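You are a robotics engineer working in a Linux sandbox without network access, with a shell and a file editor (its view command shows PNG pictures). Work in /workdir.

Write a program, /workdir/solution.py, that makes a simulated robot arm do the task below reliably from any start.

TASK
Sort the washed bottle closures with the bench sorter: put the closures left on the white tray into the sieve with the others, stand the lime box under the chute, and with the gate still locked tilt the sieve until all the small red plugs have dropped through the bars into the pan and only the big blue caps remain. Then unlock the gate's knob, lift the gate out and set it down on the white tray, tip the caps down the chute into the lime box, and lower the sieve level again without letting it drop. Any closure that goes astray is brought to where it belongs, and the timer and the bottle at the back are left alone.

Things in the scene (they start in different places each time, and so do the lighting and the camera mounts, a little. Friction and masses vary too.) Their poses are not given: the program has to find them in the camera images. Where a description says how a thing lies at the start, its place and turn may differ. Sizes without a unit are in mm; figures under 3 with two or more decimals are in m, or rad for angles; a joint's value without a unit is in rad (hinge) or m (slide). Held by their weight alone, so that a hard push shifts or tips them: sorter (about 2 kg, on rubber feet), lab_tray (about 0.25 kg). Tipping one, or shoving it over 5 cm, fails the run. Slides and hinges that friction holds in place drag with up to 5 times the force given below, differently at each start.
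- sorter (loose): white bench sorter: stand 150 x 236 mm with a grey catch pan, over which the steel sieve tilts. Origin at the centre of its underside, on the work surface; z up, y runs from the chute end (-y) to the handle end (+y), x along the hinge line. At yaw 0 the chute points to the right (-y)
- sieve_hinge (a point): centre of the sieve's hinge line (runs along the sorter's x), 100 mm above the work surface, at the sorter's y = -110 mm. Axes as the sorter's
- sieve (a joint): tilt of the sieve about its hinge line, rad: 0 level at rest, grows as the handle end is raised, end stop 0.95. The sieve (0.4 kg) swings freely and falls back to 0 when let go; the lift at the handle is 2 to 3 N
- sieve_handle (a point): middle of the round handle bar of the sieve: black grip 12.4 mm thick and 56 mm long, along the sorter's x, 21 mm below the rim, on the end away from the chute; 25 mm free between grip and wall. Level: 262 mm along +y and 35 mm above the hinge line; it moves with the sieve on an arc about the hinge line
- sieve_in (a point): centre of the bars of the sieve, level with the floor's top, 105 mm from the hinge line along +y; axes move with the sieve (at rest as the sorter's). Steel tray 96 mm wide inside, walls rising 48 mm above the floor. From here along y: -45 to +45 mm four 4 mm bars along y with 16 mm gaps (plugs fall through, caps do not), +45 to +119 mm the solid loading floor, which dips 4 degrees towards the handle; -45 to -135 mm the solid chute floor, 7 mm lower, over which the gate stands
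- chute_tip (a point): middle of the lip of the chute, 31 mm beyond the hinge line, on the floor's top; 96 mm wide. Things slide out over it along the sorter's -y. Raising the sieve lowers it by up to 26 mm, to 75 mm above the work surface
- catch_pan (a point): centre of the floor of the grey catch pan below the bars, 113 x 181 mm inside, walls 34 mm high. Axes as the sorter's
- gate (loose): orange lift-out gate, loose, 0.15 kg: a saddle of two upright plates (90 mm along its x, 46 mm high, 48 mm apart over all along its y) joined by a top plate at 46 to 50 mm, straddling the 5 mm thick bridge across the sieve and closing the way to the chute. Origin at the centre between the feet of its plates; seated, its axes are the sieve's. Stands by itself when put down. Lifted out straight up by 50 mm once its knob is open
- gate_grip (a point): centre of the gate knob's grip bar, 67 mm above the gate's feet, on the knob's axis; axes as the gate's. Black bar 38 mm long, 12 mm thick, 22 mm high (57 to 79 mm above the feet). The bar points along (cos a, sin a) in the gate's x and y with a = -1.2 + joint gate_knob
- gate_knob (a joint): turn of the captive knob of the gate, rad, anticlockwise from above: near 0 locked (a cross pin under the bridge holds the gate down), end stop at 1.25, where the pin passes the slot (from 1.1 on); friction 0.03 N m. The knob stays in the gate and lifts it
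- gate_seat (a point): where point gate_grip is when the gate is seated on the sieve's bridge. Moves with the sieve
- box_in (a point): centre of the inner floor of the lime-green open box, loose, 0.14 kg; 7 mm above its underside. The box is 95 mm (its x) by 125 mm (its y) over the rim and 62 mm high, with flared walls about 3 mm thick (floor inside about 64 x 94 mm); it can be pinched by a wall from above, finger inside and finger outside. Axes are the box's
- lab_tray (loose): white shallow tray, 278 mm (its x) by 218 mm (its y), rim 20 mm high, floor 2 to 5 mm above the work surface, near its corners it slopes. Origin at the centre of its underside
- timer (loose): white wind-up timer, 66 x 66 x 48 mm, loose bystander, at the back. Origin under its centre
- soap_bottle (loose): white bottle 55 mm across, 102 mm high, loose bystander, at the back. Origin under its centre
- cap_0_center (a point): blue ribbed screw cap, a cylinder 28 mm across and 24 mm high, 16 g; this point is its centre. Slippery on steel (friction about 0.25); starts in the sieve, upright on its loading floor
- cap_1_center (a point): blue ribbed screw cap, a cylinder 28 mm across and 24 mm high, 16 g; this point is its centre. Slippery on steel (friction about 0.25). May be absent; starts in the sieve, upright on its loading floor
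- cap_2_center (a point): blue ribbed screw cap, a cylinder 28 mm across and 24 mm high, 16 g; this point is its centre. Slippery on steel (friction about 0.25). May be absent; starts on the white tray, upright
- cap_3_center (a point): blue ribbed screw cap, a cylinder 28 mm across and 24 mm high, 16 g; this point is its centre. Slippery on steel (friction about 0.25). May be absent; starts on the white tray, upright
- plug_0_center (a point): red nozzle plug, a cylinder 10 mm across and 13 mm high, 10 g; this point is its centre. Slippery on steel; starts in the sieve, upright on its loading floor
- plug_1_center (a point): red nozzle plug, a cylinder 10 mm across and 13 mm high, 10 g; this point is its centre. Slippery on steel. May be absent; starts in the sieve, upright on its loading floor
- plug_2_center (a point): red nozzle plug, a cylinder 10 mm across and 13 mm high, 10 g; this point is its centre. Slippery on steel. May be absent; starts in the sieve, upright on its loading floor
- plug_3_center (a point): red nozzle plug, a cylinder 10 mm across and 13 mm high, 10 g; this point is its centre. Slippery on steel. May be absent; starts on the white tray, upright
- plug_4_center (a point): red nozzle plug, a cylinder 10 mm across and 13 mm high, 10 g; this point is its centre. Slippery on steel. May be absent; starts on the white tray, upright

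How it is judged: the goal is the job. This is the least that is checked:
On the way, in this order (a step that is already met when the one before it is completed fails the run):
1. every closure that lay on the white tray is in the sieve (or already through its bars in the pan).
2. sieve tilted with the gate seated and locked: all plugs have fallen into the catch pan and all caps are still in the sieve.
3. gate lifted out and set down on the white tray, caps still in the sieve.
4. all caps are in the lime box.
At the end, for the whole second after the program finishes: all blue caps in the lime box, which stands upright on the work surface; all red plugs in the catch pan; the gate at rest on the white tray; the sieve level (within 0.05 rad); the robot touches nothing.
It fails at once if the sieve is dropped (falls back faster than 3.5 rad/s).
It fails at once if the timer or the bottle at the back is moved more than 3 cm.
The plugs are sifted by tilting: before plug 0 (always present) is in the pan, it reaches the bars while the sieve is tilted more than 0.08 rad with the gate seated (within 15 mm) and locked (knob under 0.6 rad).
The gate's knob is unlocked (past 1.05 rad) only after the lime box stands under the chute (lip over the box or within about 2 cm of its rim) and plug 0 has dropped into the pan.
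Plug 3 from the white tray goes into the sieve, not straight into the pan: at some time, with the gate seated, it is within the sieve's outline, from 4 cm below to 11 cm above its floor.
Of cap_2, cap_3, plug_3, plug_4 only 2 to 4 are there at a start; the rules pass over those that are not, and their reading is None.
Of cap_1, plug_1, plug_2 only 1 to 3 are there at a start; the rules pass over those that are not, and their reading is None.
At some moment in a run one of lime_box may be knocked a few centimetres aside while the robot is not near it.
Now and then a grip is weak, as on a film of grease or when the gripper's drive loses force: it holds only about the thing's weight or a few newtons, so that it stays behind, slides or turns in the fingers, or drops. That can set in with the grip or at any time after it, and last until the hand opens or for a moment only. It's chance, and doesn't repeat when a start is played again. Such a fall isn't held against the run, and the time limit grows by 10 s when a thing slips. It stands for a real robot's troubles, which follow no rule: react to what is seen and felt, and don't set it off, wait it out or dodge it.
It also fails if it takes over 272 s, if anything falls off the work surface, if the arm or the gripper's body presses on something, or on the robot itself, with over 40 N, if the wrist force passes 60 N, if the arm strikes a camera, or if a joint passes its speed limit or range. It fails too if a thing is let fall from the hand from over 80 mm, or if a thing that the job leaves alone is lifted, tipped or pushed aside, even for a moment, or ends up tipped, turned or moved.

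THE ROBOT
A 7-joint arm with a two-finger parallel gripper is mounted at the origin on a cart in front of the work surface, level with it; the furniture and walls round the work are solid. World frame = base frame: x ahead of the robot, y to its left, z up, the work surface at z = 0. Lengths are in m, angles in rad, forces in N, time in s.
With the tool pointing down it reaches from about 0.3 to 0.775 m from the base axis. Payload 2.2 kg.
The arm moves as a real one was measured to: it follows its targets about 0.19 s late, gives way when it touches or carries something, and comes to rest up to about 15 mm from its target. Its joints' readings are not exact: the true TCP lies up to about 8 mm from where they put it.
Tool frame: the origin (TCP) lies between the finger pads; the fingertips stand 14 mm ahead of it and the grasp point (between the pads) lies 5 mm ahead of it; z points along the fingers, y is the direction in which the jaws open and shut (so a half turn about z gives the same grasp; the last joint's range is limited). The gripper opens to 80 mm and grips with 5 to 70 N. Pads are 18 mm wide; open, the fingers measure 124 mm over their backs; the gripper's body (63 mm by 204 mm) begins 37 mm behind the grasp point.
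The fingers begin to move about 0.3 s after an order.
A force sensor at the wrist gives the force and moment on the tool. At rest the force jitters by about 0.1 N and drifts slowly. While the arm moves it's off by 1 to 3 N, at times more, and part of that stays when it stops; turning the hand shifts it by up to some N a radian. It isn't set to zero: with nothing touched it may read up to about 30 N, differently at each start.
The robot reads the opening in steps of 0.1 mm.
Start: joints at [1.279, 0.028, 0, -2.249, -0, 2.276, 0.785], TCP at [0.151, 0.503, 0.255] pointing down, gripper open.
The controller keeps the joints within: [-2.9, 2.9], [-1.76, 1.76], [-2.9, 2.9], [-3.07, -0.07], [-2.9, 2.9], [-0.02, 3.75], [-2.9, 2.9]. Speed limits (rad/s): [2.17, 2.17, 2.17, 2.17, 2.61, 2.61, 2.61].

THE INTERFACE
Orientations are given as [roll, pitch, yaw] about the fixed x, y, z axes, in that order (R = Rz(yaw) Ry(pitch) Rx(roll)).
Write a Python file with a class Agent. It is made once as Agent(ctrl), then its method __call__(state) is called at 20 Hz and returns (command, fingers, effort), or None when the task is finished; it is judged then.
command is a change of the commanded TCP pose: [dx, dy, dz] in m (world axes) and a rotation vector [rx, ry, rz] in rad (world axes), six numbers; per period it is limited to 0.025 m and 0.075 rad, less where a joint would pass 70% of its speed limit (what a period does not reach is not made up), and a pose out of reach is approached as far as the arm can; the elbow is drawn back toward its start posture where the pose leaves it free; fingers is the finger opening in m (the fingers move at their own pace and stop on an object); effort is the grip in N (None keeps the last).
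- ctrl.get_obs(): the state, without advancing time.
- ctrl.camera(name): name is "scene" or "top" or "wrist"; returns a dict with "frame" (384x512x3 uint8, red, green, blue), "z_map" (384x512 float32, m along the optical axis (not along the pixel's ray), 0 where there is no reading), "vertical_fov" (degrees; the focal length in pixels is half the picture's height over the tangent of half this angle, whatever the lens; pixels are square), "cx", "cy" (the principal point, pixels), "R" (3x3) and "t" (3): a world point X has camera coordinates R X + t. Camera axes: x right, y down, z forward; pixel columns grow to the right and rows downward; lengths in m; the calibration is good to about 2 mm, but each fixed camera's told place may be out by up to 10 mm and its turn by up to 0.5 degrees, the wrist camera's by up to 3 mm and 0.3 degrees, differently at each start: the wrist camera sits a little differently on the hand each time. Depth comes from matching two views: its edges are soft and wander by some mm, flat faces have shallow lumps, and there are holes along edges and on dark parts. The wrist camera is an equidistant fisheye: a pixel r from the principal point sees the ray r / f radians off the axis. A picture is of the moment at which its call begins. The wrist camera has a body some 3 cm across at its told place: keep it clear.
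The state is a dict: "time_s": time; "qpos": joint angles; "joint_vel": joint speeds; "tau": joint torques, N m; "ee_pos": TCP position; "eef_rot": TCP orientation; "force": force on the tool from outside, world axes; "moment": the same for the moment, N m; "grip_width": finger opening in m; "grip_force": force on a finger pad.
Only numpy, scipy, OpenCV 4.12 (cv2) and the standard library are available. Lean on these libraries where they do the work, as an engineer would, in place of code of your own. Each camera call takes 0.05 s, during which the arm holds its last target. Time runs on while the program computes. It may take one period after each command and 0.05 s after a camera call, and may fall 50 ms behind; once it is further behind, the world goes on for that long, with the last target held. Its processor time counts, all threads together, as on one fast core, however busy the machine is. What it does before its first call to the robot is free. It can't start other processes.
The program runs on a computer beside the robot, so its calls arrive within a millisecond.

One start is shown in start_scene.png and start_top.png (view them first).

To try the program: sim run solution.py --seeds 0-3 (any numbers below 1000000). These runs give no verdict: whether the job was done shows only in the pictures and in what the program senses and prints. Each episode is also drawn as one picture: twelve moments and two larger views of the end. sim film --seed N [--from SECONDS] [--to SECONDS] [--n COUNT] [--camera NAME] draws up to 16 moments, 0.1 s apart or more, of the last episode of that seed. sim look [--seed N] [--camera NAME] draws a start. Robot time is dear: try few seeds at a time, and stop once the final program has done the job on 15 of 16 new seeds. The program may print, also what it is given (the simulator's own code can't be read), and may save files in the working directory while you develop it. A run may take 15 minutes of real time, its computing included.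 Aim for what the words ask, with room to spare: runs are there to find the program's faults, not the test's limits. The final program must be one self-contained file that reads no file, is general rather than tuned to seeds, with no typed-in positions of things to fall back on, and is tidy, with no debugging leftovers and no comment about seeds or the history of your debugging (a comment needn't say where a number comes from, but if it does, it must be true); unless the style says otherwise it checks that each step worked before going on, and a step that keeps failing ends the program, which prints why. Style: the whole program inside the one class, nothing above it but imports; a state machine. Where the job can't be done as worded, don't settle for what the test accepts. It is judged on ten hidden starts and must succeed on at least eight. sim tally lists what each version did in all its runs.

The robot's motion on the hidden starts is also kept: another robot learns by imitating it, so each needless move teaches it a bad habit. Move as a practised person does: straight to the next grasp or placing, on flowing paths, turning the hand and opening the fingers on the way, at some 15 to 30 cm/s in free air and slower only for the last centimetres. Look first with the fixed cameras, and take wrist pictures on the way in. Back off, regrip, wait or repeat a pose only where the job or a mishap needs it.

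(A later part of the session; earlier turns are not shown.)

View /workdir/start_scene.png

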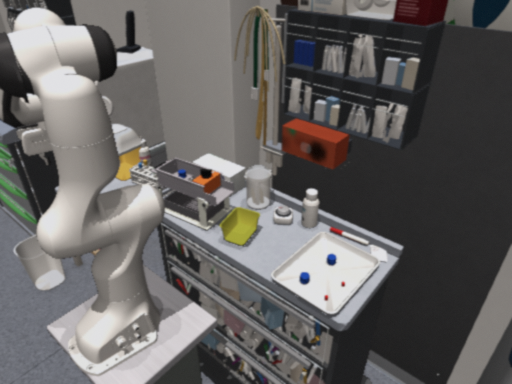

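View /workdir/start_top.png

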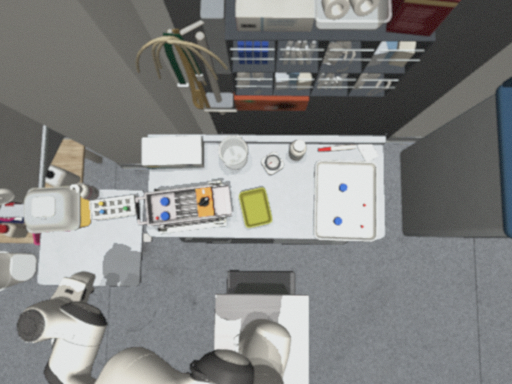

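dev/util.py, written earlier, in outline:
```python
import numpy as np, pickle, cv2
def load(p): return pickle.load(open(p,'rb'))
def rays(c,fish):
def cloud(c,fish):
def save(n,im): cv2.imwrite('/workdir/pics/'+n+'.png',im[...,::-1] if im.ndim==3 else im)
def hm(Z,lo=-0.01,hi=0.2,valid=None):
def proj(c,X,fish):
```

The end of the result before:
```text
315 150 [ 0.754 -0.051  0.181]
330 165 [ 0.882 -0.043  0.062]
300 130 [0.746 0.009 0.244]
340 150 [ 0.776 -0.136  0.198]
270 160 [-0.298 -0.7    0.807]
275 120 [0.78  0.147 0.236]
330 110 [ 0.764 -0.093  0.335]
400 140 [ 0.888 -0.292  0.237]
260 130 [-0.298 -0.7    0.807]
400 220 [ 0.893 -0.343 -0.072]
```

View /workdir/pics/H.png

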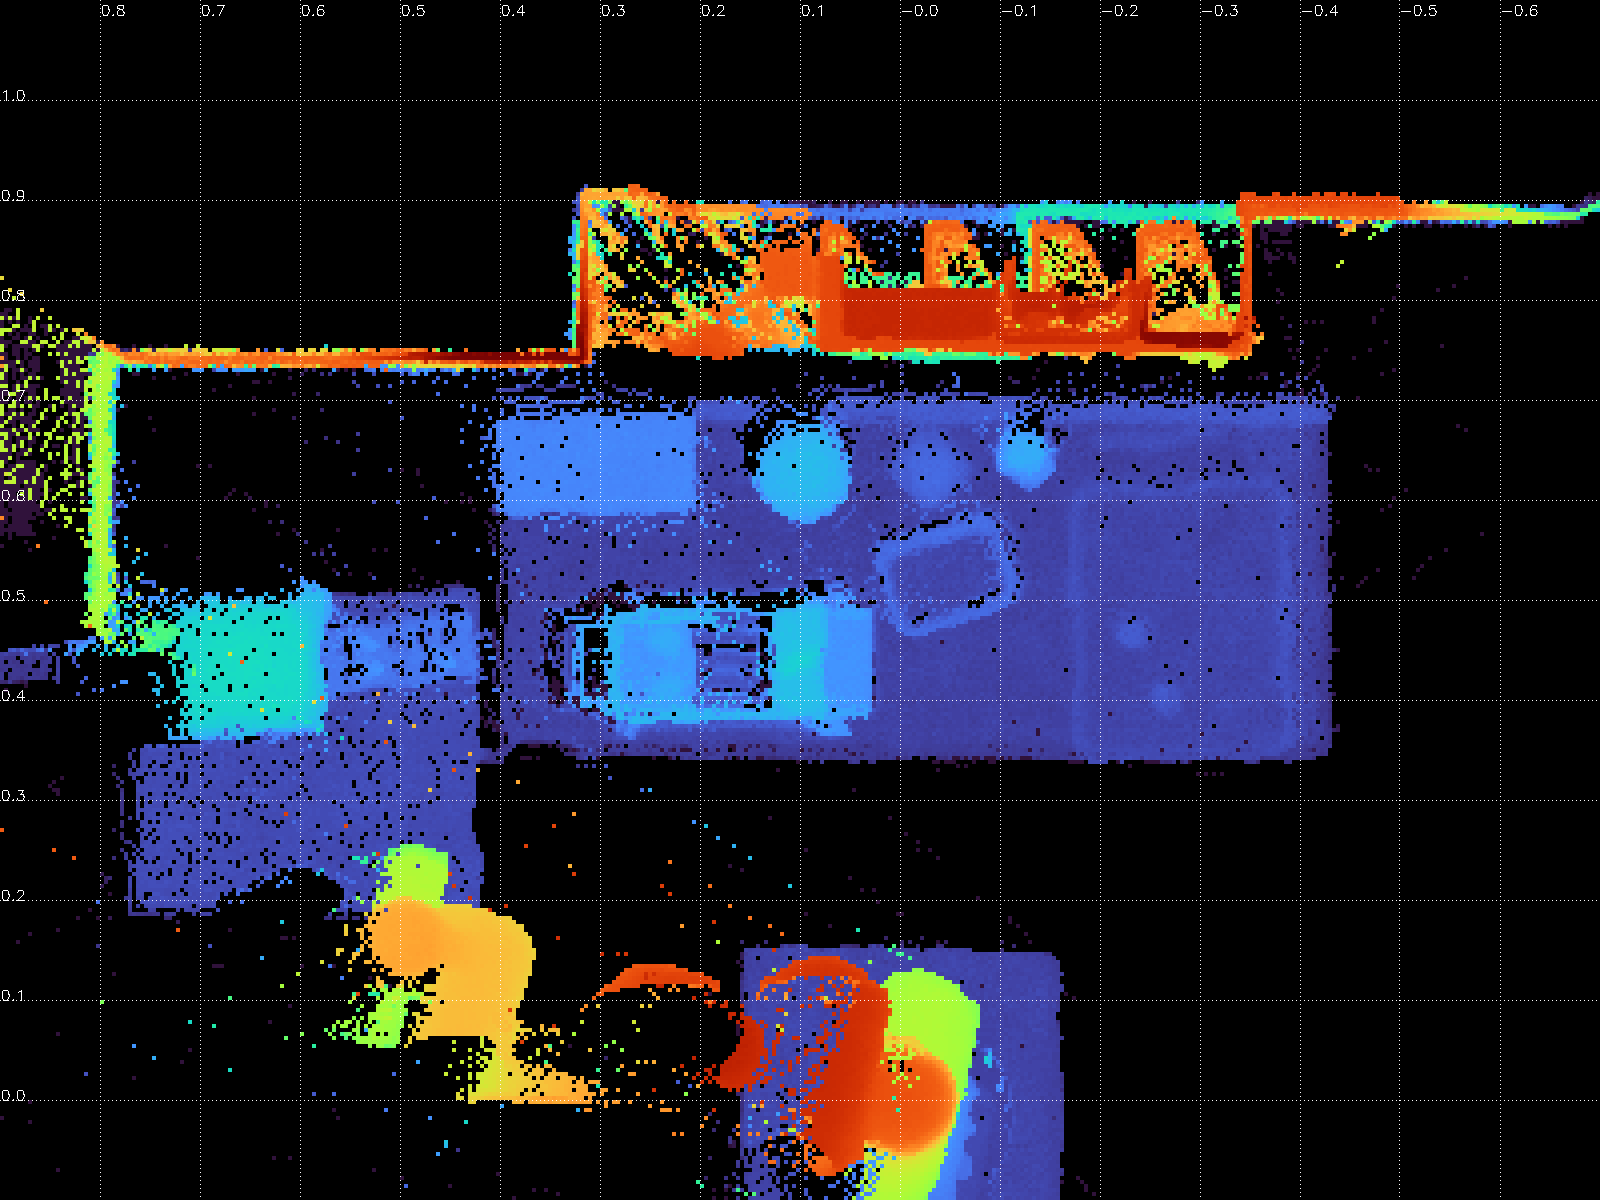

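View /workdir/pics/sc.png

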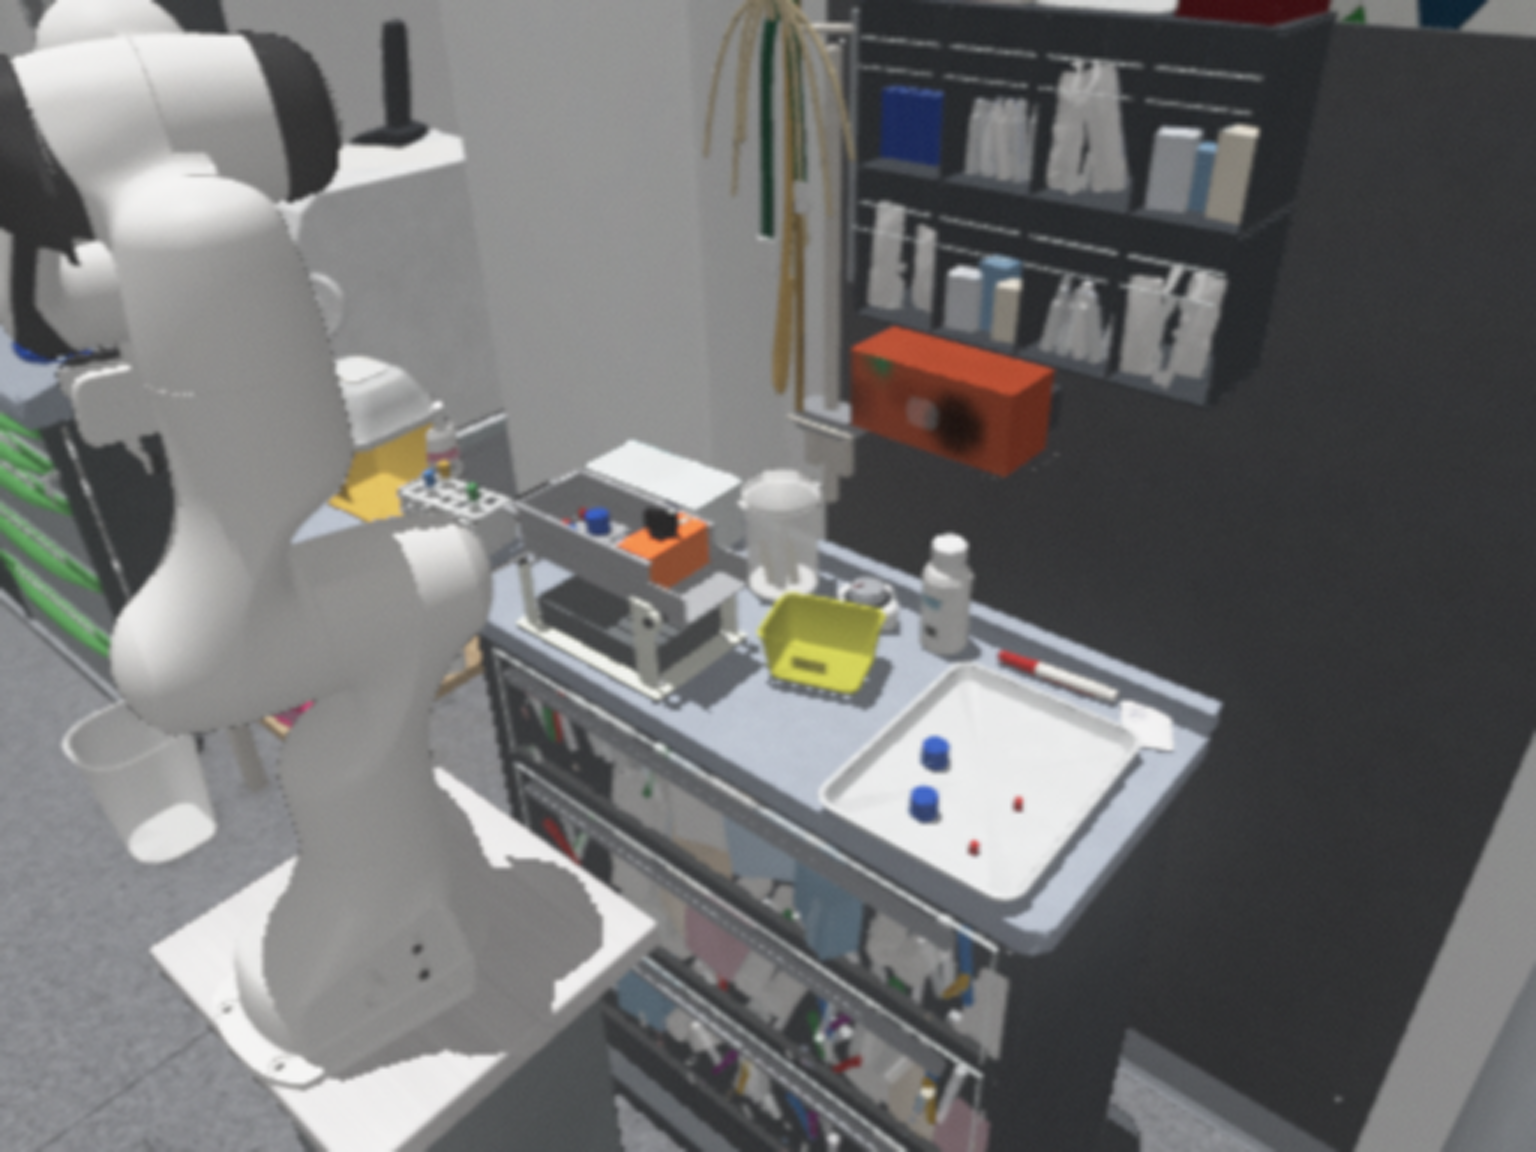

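```bash
cd /workdir; cat > dev/ex1.py <<'E'
import numpy as np, pickle
from scipy.spatial.transform import Rotation as Ro
class Agent:
    def __init__(s, ctrl):
        s.c=ctrl; s.g=None; s.log=[]; s.pics={}; s.w=0.08
    def R(s,yaw,tilt=0): return Ro.from_euler('x',-tilt)*Ro.from_euler('xyz',[np.pi,0,yaw])
    def move(s,p,R,T,hold=0.8):
        p0,R0=s.p.copy(),s.Rc; rv=(R*R0.inv()).as_rotvec(); n=int(T/0.05)
        for i in range(1,n+1+int(hold/0.05)):
            u=min(1,i/n);u=u*u*(3-2*u)
            pn=p0+(np.array(p)-p0)*u; Rn=Ro.from_rotvec(rv*u)*R0
            c=np.r_[pn-s.p,(Rn*s.Rc.inv()).as_rotvec()]; s.p,s.Rc=pn,Rn
            yield c
    def snap(s,n,all=False):
        d={'st':s.c.get_obs()}
        for k in (('wrist','top','scene') if all else ('wrist',)): d[k]=s.c.camera(k)
        s.pics[n]=d
    def run(s):
        s.p=s.st['ee_pos'].copy(); s.Rc=Ro.from_euler('xyz',s.st['eef_rot'])
        s.snap('start',1)
        yield from s.move([0.44,0.2,0.28],s.R(0),2.0); s.snap('a',1)
        yield from s.move([0.44,0.2,0.22],s.R(0),0.6); s.snap('b')
        yield from s.move([0.44,0.11,0.22],s.R(0),0.8); s.snap('c')
        s.w=0.03
        yield from s.move([0.44,0.35,0.20],s.R(0,0.35),1.5); s.snap('d',1)
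        yield from s.move([0.44,0.2,0.24],s.R(1.57),1.8); s.snap('e')
        s.w=0.0
        yield from s.move([0.44,-0.05,0.2],s.R(1.57),1.5); s.snap('f',1)
        s.w=0.05
        for i,c in enumerate(s.move([0.42,-0.27,0.12],s.R(0),1.8)):
            yield c
            if i==24: s.snap('mov')
        s.snap('g',1)
        for d in ([0.003,0,0],[0,0.003,0],[0,0,-0.003],[-0.006,0,0],[0,0,-0.04]):
            yield from s.move(s.p+d,s.R(0),0.2,1.0)
        s.snap('h')
    def __call__(s, st):
        s.st=st
        if s.g is None: s.g=s.run()
        c=next(s.g,None)
        if c is None:
            pickle.dump((s.log,s.pics),open('/workdir/data/ex1.pkl','wb')); return None
        s.log.append((st,s.p.copy(),s.Rc.as_rotvec(),s.w))
        return c,s.w,20
E
sim run dev/ex1.py --seeds 0; cd dev; cat >> util.py <<'E'
def plot(name,t,rows,W=1600,h=220):
    ims=[]
    for lab,Y in rows:
        Y=np.asarray(Y,float).reshape(len(t),-1); im=np.full((h,W,3),255,np.uint8)
        lo,hi=np.nanmin(Y),np.nanmax(Y); hi+=1e-9
        X=((t-t[0])/(t[-1]-t[0])*(W-1))
        step=max(1,int((t[-1]-t[0])/30))
        for s in np.arange(np.ceil(t[0]),t[-1],step):
            x=int((s-t[0])/(t[-1]-t[0])*(W-1)); im[:,x]=225; cv2.putText(im,'%d'%s,(x,h-3),0,.4,(0,0,0))
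        if lo<0<hi: im[int(h-10-(0-lo)/(hi-lo)*(h-20))]=160
        for k in range(Y.shape[1]):
            cv2.polylines(im,[np.c_[X,h-10-(Y[:,k]-lo)/(hi-lo)*(h-20)].astype(np.int32)],False,[(220,0,0),(0,160,0),(0,0,220),(0,0,0),(200,0,200),(0,180,180),(200,150,0)][k%7],1,cv2.LINE_AA)
        cv2.putText(im,'%s [%.3g, %.3g]'%(lab,lo,hi),(5,15),0,.5,(0,0,0)); im[-1]=0; ims.append(im)
    save(name,np.vstack(ims))
E
python3 -c "
from util import *
from scipy.spatial.transform import Rotation as Ro
log,pics=load('../data/ex1.pkl')
t=np.array([l[0]['time_s'] for l in log]);P=np.array([l[0]['ee_pos'] for l in log]);C=np.array([l[1] for l in log])
er=np.array([(Ro.from_euler('xyz',l[0]['eef_rot'])*Ro.from_rotvec(l[2]).inv()).as_rotvec() for l in log])
Cd=np.stack([np.interp(t-0.2,t,C[:,k]) for k in range(3)],1)
F=np.array([l[0]['force'] for l in log])
plot('p',t,[('C',C),('err',(P-Cd)*1e3),('rot',np.clip(er,-.05,.05)),('F',F-F[0]),('w',[(l[0]['grip_width'],l[3]) for l in log]),('q',[l[0]['qpos'] for l in log])])
ims=[pics[k]['wrist']['frame'] for k in ['a','b','c','d','e','f','mov','g','h']]
save('w',np.vstack([np.hstack(ims[i:i+3]) for i in (0,3,6)]))
ims=[hm(cloud(pics[k]['wrist'],1)[...,2],valid=pics[k]['wrist']['z_map']>0) for k in ['a','b','c','d','e','f','mov','g','h']]
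save('wz',np.vstack([np.hstack(ims[i:i+3]) for i in (0,3,6)]))
"
```

View /workdir/pics/p.png

View /workdir/pics/w.png

View /workdir/pics/wz.png

```text
seed 0: ran (23.85 s)
  peaks (forces smoothed over 0.04 s; joint_speed as a share of its limit): {'wrist_N': 1.55, 'joint_speed': 0.67}
seed 0 drawn, picture: /workdir/pics/film_9_0.png
1 run
```

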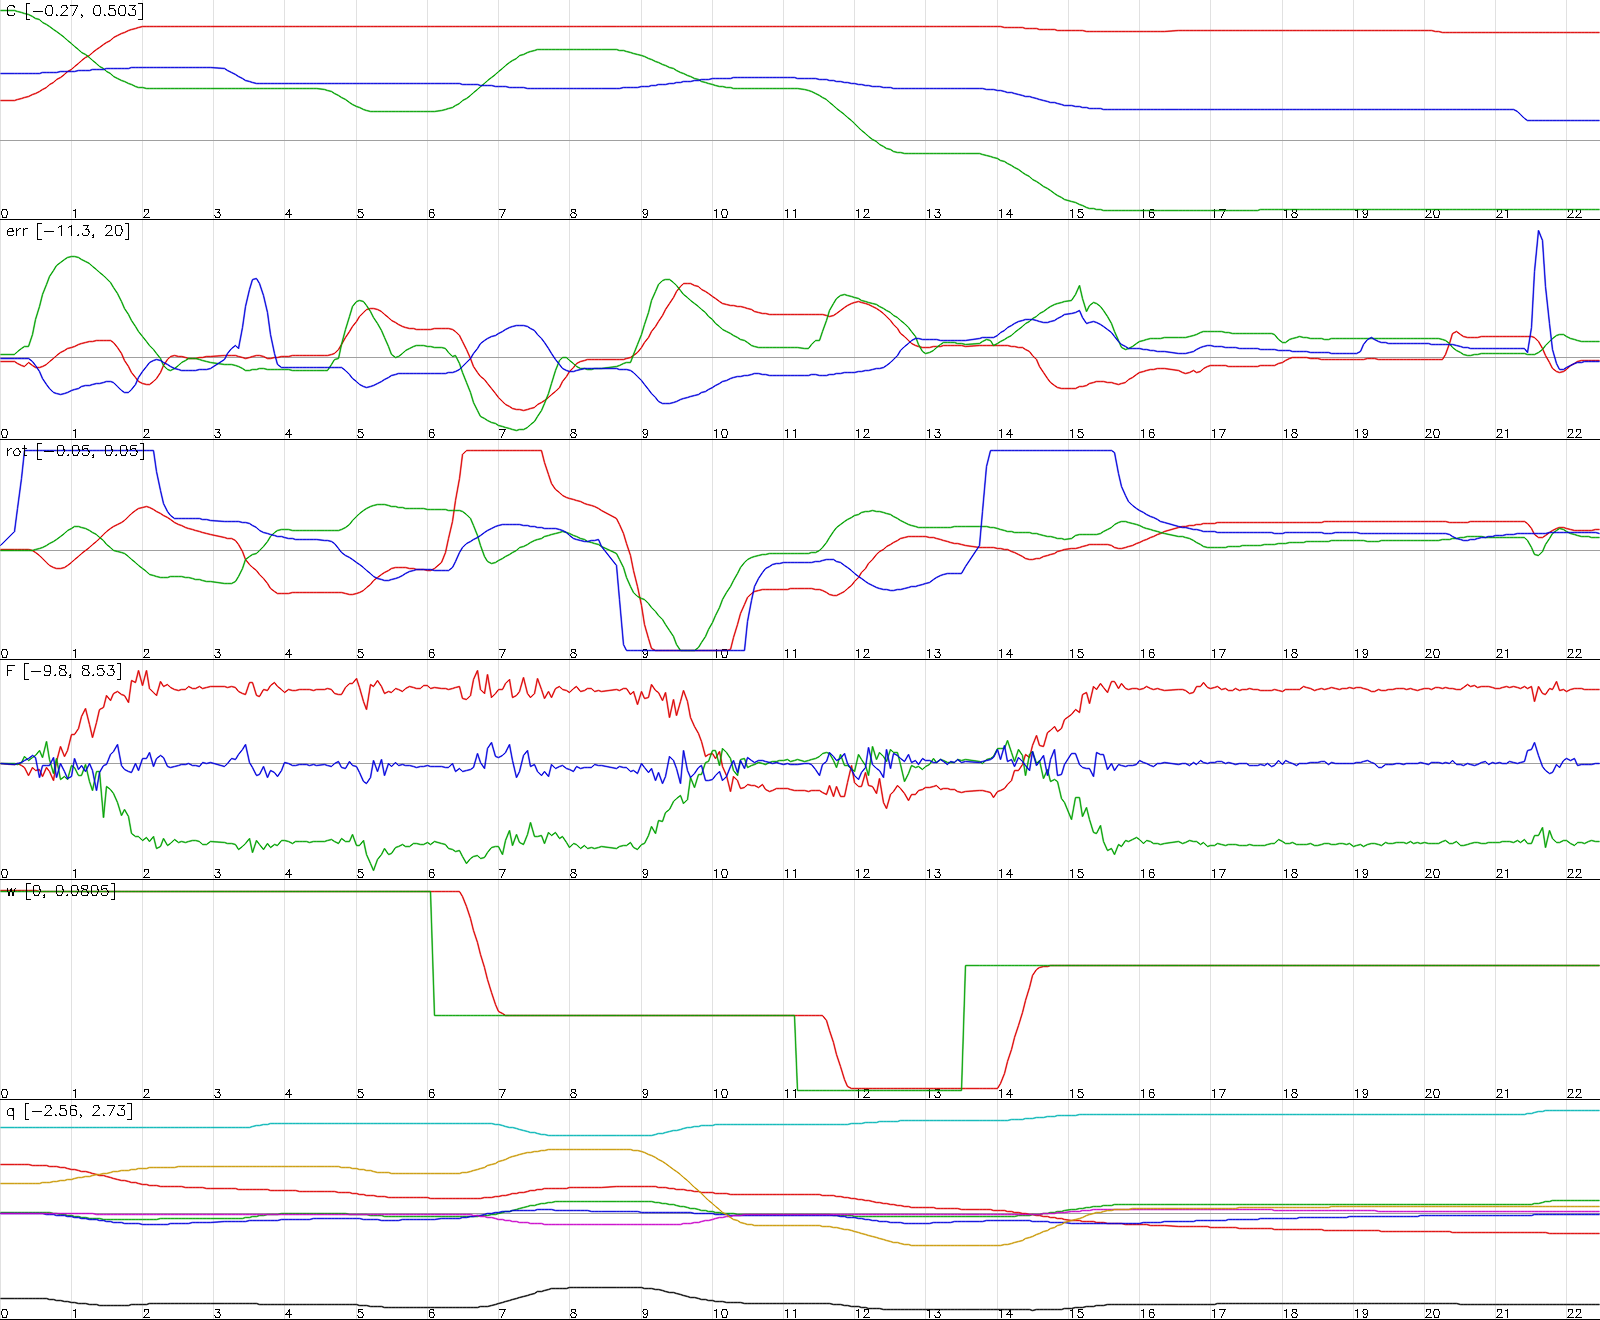

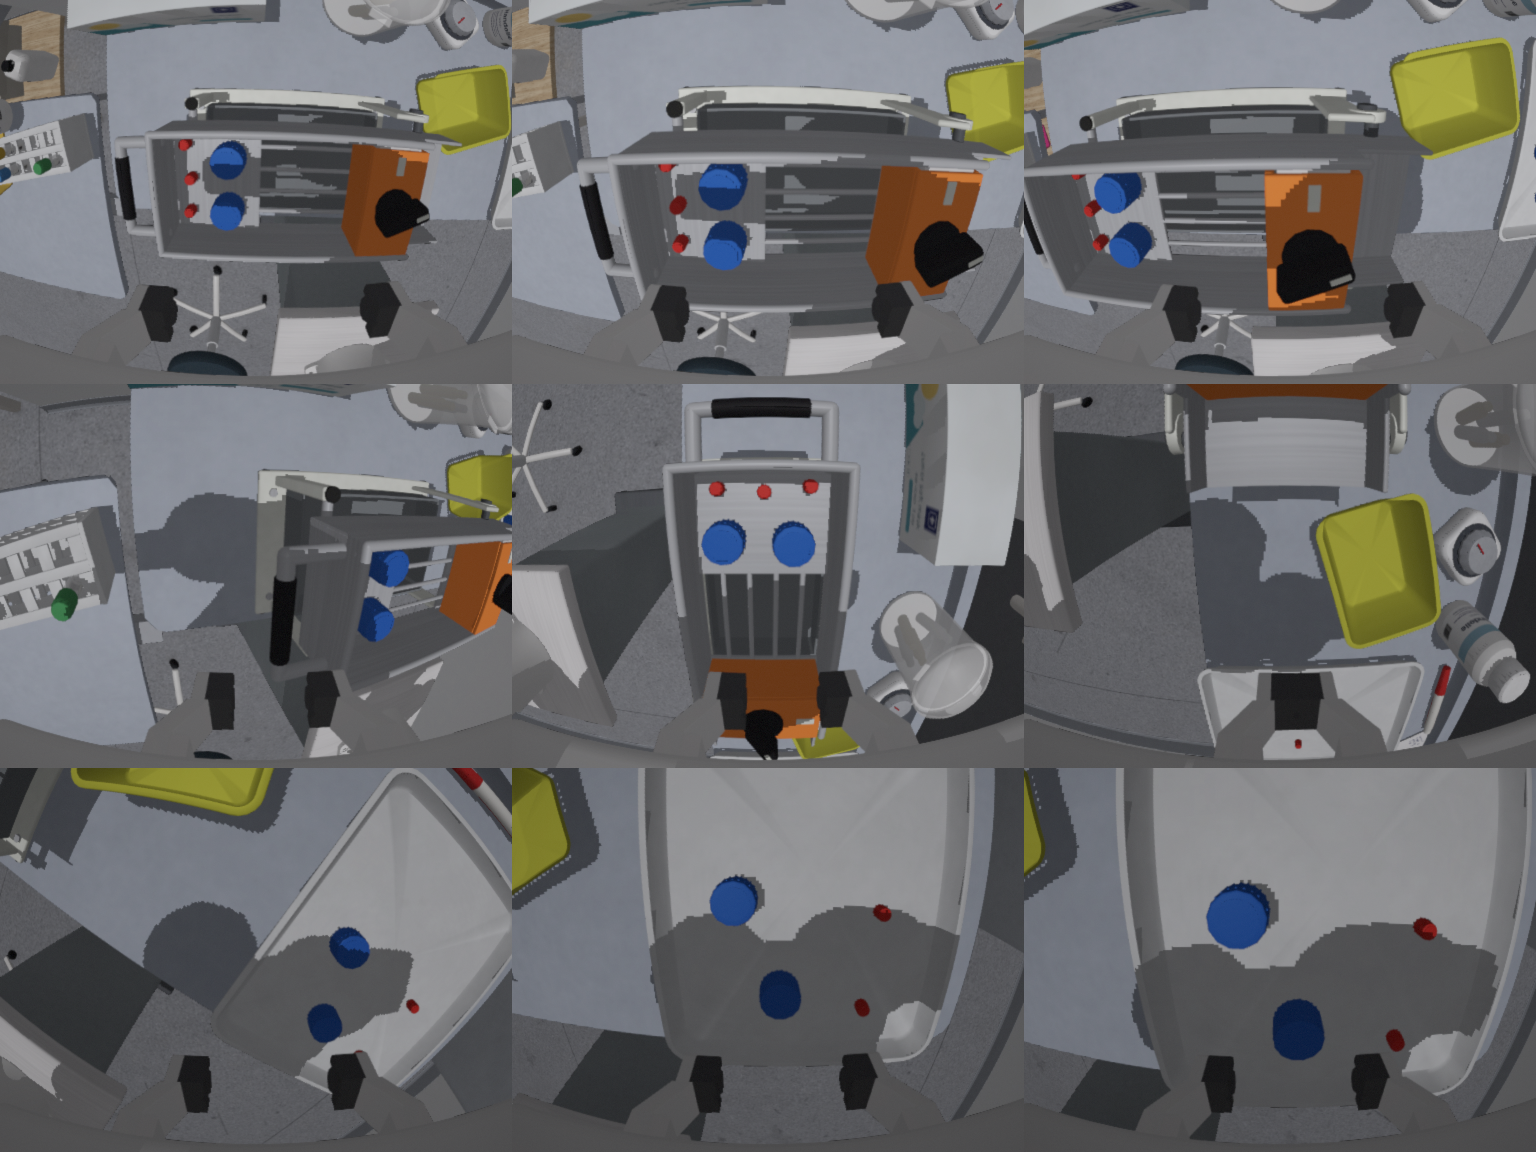

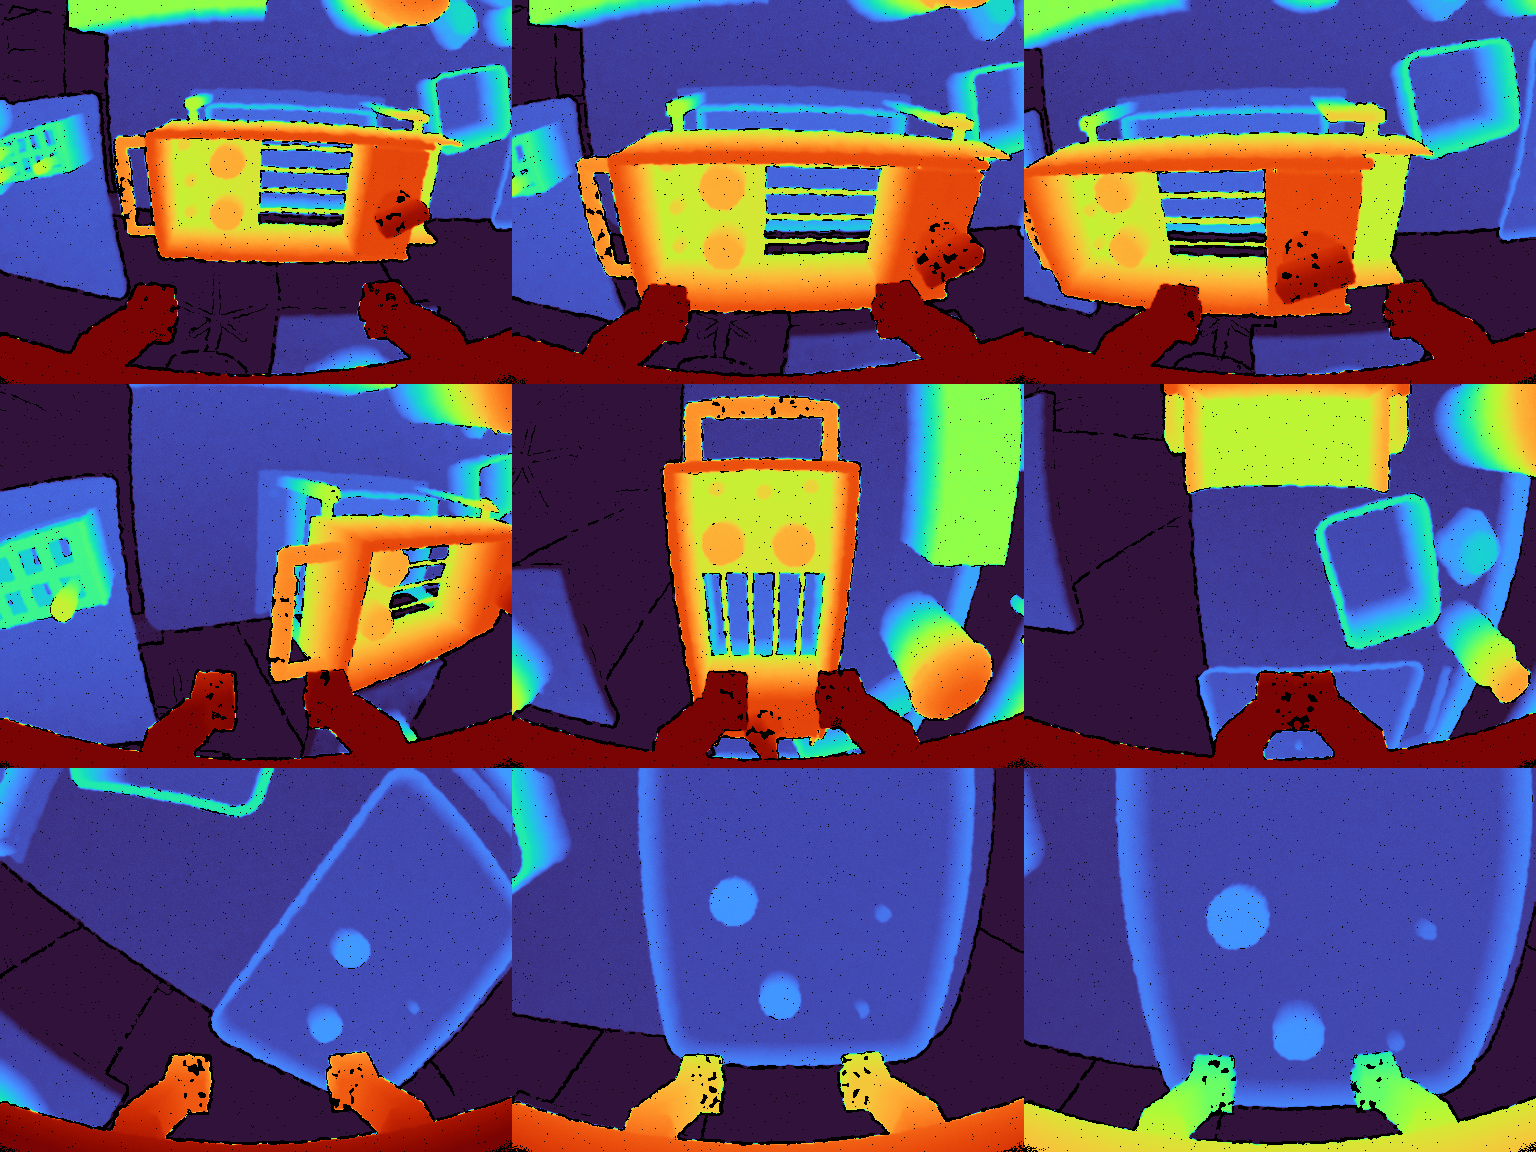

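```bash
cd /workdir/dev; cat >> util.py <<'E'
def scat(A,B,col,a0,a1,b0,b1,s=4000,grid=0.01):
    W,H=int((a1-a0)*s),int((b1-b0)*s); im=np.full((H,W,3),255,np.uint8)
    for a in np.arange(np.ceil(a0/grid)*grid,a1,grid):
        x=min(W-1,int((a-a0)*s)); im[:,x]=(200,230,230); cv2.putText(im,'%d'%round(a*1e3),(x,10),0,.35,(0,0,200))
    for b in np.arange(np.ceil(b0/grid)*grid,b1,grid):
        y=min(H-1,int((b1-b)*s)); im[y]=(200,230,230); cv2.putText(im,'%d'%round(b*1e3),(0,y),0,.35,(0,0,200))
    x=((A-a0)*s).astype(int);y=((b1-B)*s).astype(int);m=(x>=0)&(x<W-1)&(y>=0)&(y<H-1)
    for dx in(0,1):
      for dy in (0,1): im[y[m]+dy,x[m]+dx]=col[m]
    return im
E
python3 -c "
from util import *
from scipy.spatial.transform import Rotation as Ro
log,pics=load('../data/ex1.pkl')
Ps=[];Cs=[];T=[];TC=[]
for k in 'abcdef':
    c=pics[k]['wrist'];P=cloud(c,1);st=pics[k]['st'];R=Ro.from_euler('xyz',st['eef_rot']).as_matrix()
    L=(P-st['ee_pos'])@R; m=(c['z_map']>0)
    hand=(L[...,2]<0.018)
    print(k,'cam in tool',((-c['R'].T@c['t'])-st['ee_pos'])@R, 'table z',np.median(P[...,2][m&(abs(P[...,2])<0.008)]))
    if k=='e': T=L[m&hand];TC=c['frame'][m&hand]
    Ps.append(P[m&~hand]);Cs.append(c['frame'][m&~hand])
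P=np.vstack(Ps);C=np.vstack(Cs)
o=np.argsort(P[:,2]);P=P[o];C=C[o]
m=P[:,2]>0.006
a=scat(-P[m,1],P[m,0],C[m],-0.35,0.0,0.35,0.53,5000)
m=(abs(P[:,0]-0.44)<0.08)
b=scat(-P[m,1],P[m,2],C[m],-0.35,0.0,-0.01,0.19,5000)
save('g',np.vstack([a,b]))
a=scat(T[:,1],-T[:,2],TC,-0.07,0.07,-0.02,0.05,6000)
m=(P[:,1]>0.15)&(P[:,1]<0.2)
b=scat(P[m,0],P[m,2],C[m],0.36,0.53,-0.01,0.17,840/0.17)
c=pics['f']['wrist'];P=cloud(c,1);f=c['frame'].astype(int);m=(c['z_map']>0)&(f[...,1]>f[...,2]+35)&(f[...,1]>0.85*f[...,0])
Q=P[m];r=cv2.minAreaRect((Q[Q[:,2]>0.05,:2]*1e3).astype(np.float32));print(r)
an=np.radians(r[2]);Q[:,:2]=(Q[:,:2]-np.array(r[0])/1e3)@np.array([[np.cos(an),-np.sin(an)],[np.sin(an),np.cos(an)]])
m1=abs(Q[:,1])<0.02;m2=abs(Q[:,0])<0.02;K=Q*0
e=[scat(Q[m1,0],Q[m1,2],K[m1],-.07,.07,0,.07,6000),scat(Q[m2,1],Q[m2,2],K[m2],-.07,.07,0,.07,6000)]
save('g2',np.vstack([x[:,:835] for x in [a,b]+e]))
"
```

View /workdir/pics/g.png

View /workdir/pics/g2.png

```text
a cam in tool [ 0.08418426 -0.00556398 -0.07823849] table z 0.003758456340657482
b cam in tool [ 0.08418458 -0.00555992 -0.07823682] table z 0.0033000790117913795
c cam in tool [ 0.08418649 -0.00556402 -0.07824306] table z 0.0030009398338705136
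d cam in tool [ 0.08418681 -0.0055609  -0.07824225] table z 0.005117856336678141
e cam in tool [ 0.08418577 -0.00556302 -0.0782377 ] table z 0.0030977766569979396
f cam in tool [ 0.08418362 -0.00556015 -0.07824041] table z 0.002726163306121169
((528.1464233398438, -59.68766784667969), (100.51567840576172, 136.2113494873047), 18.251102447509766)
```

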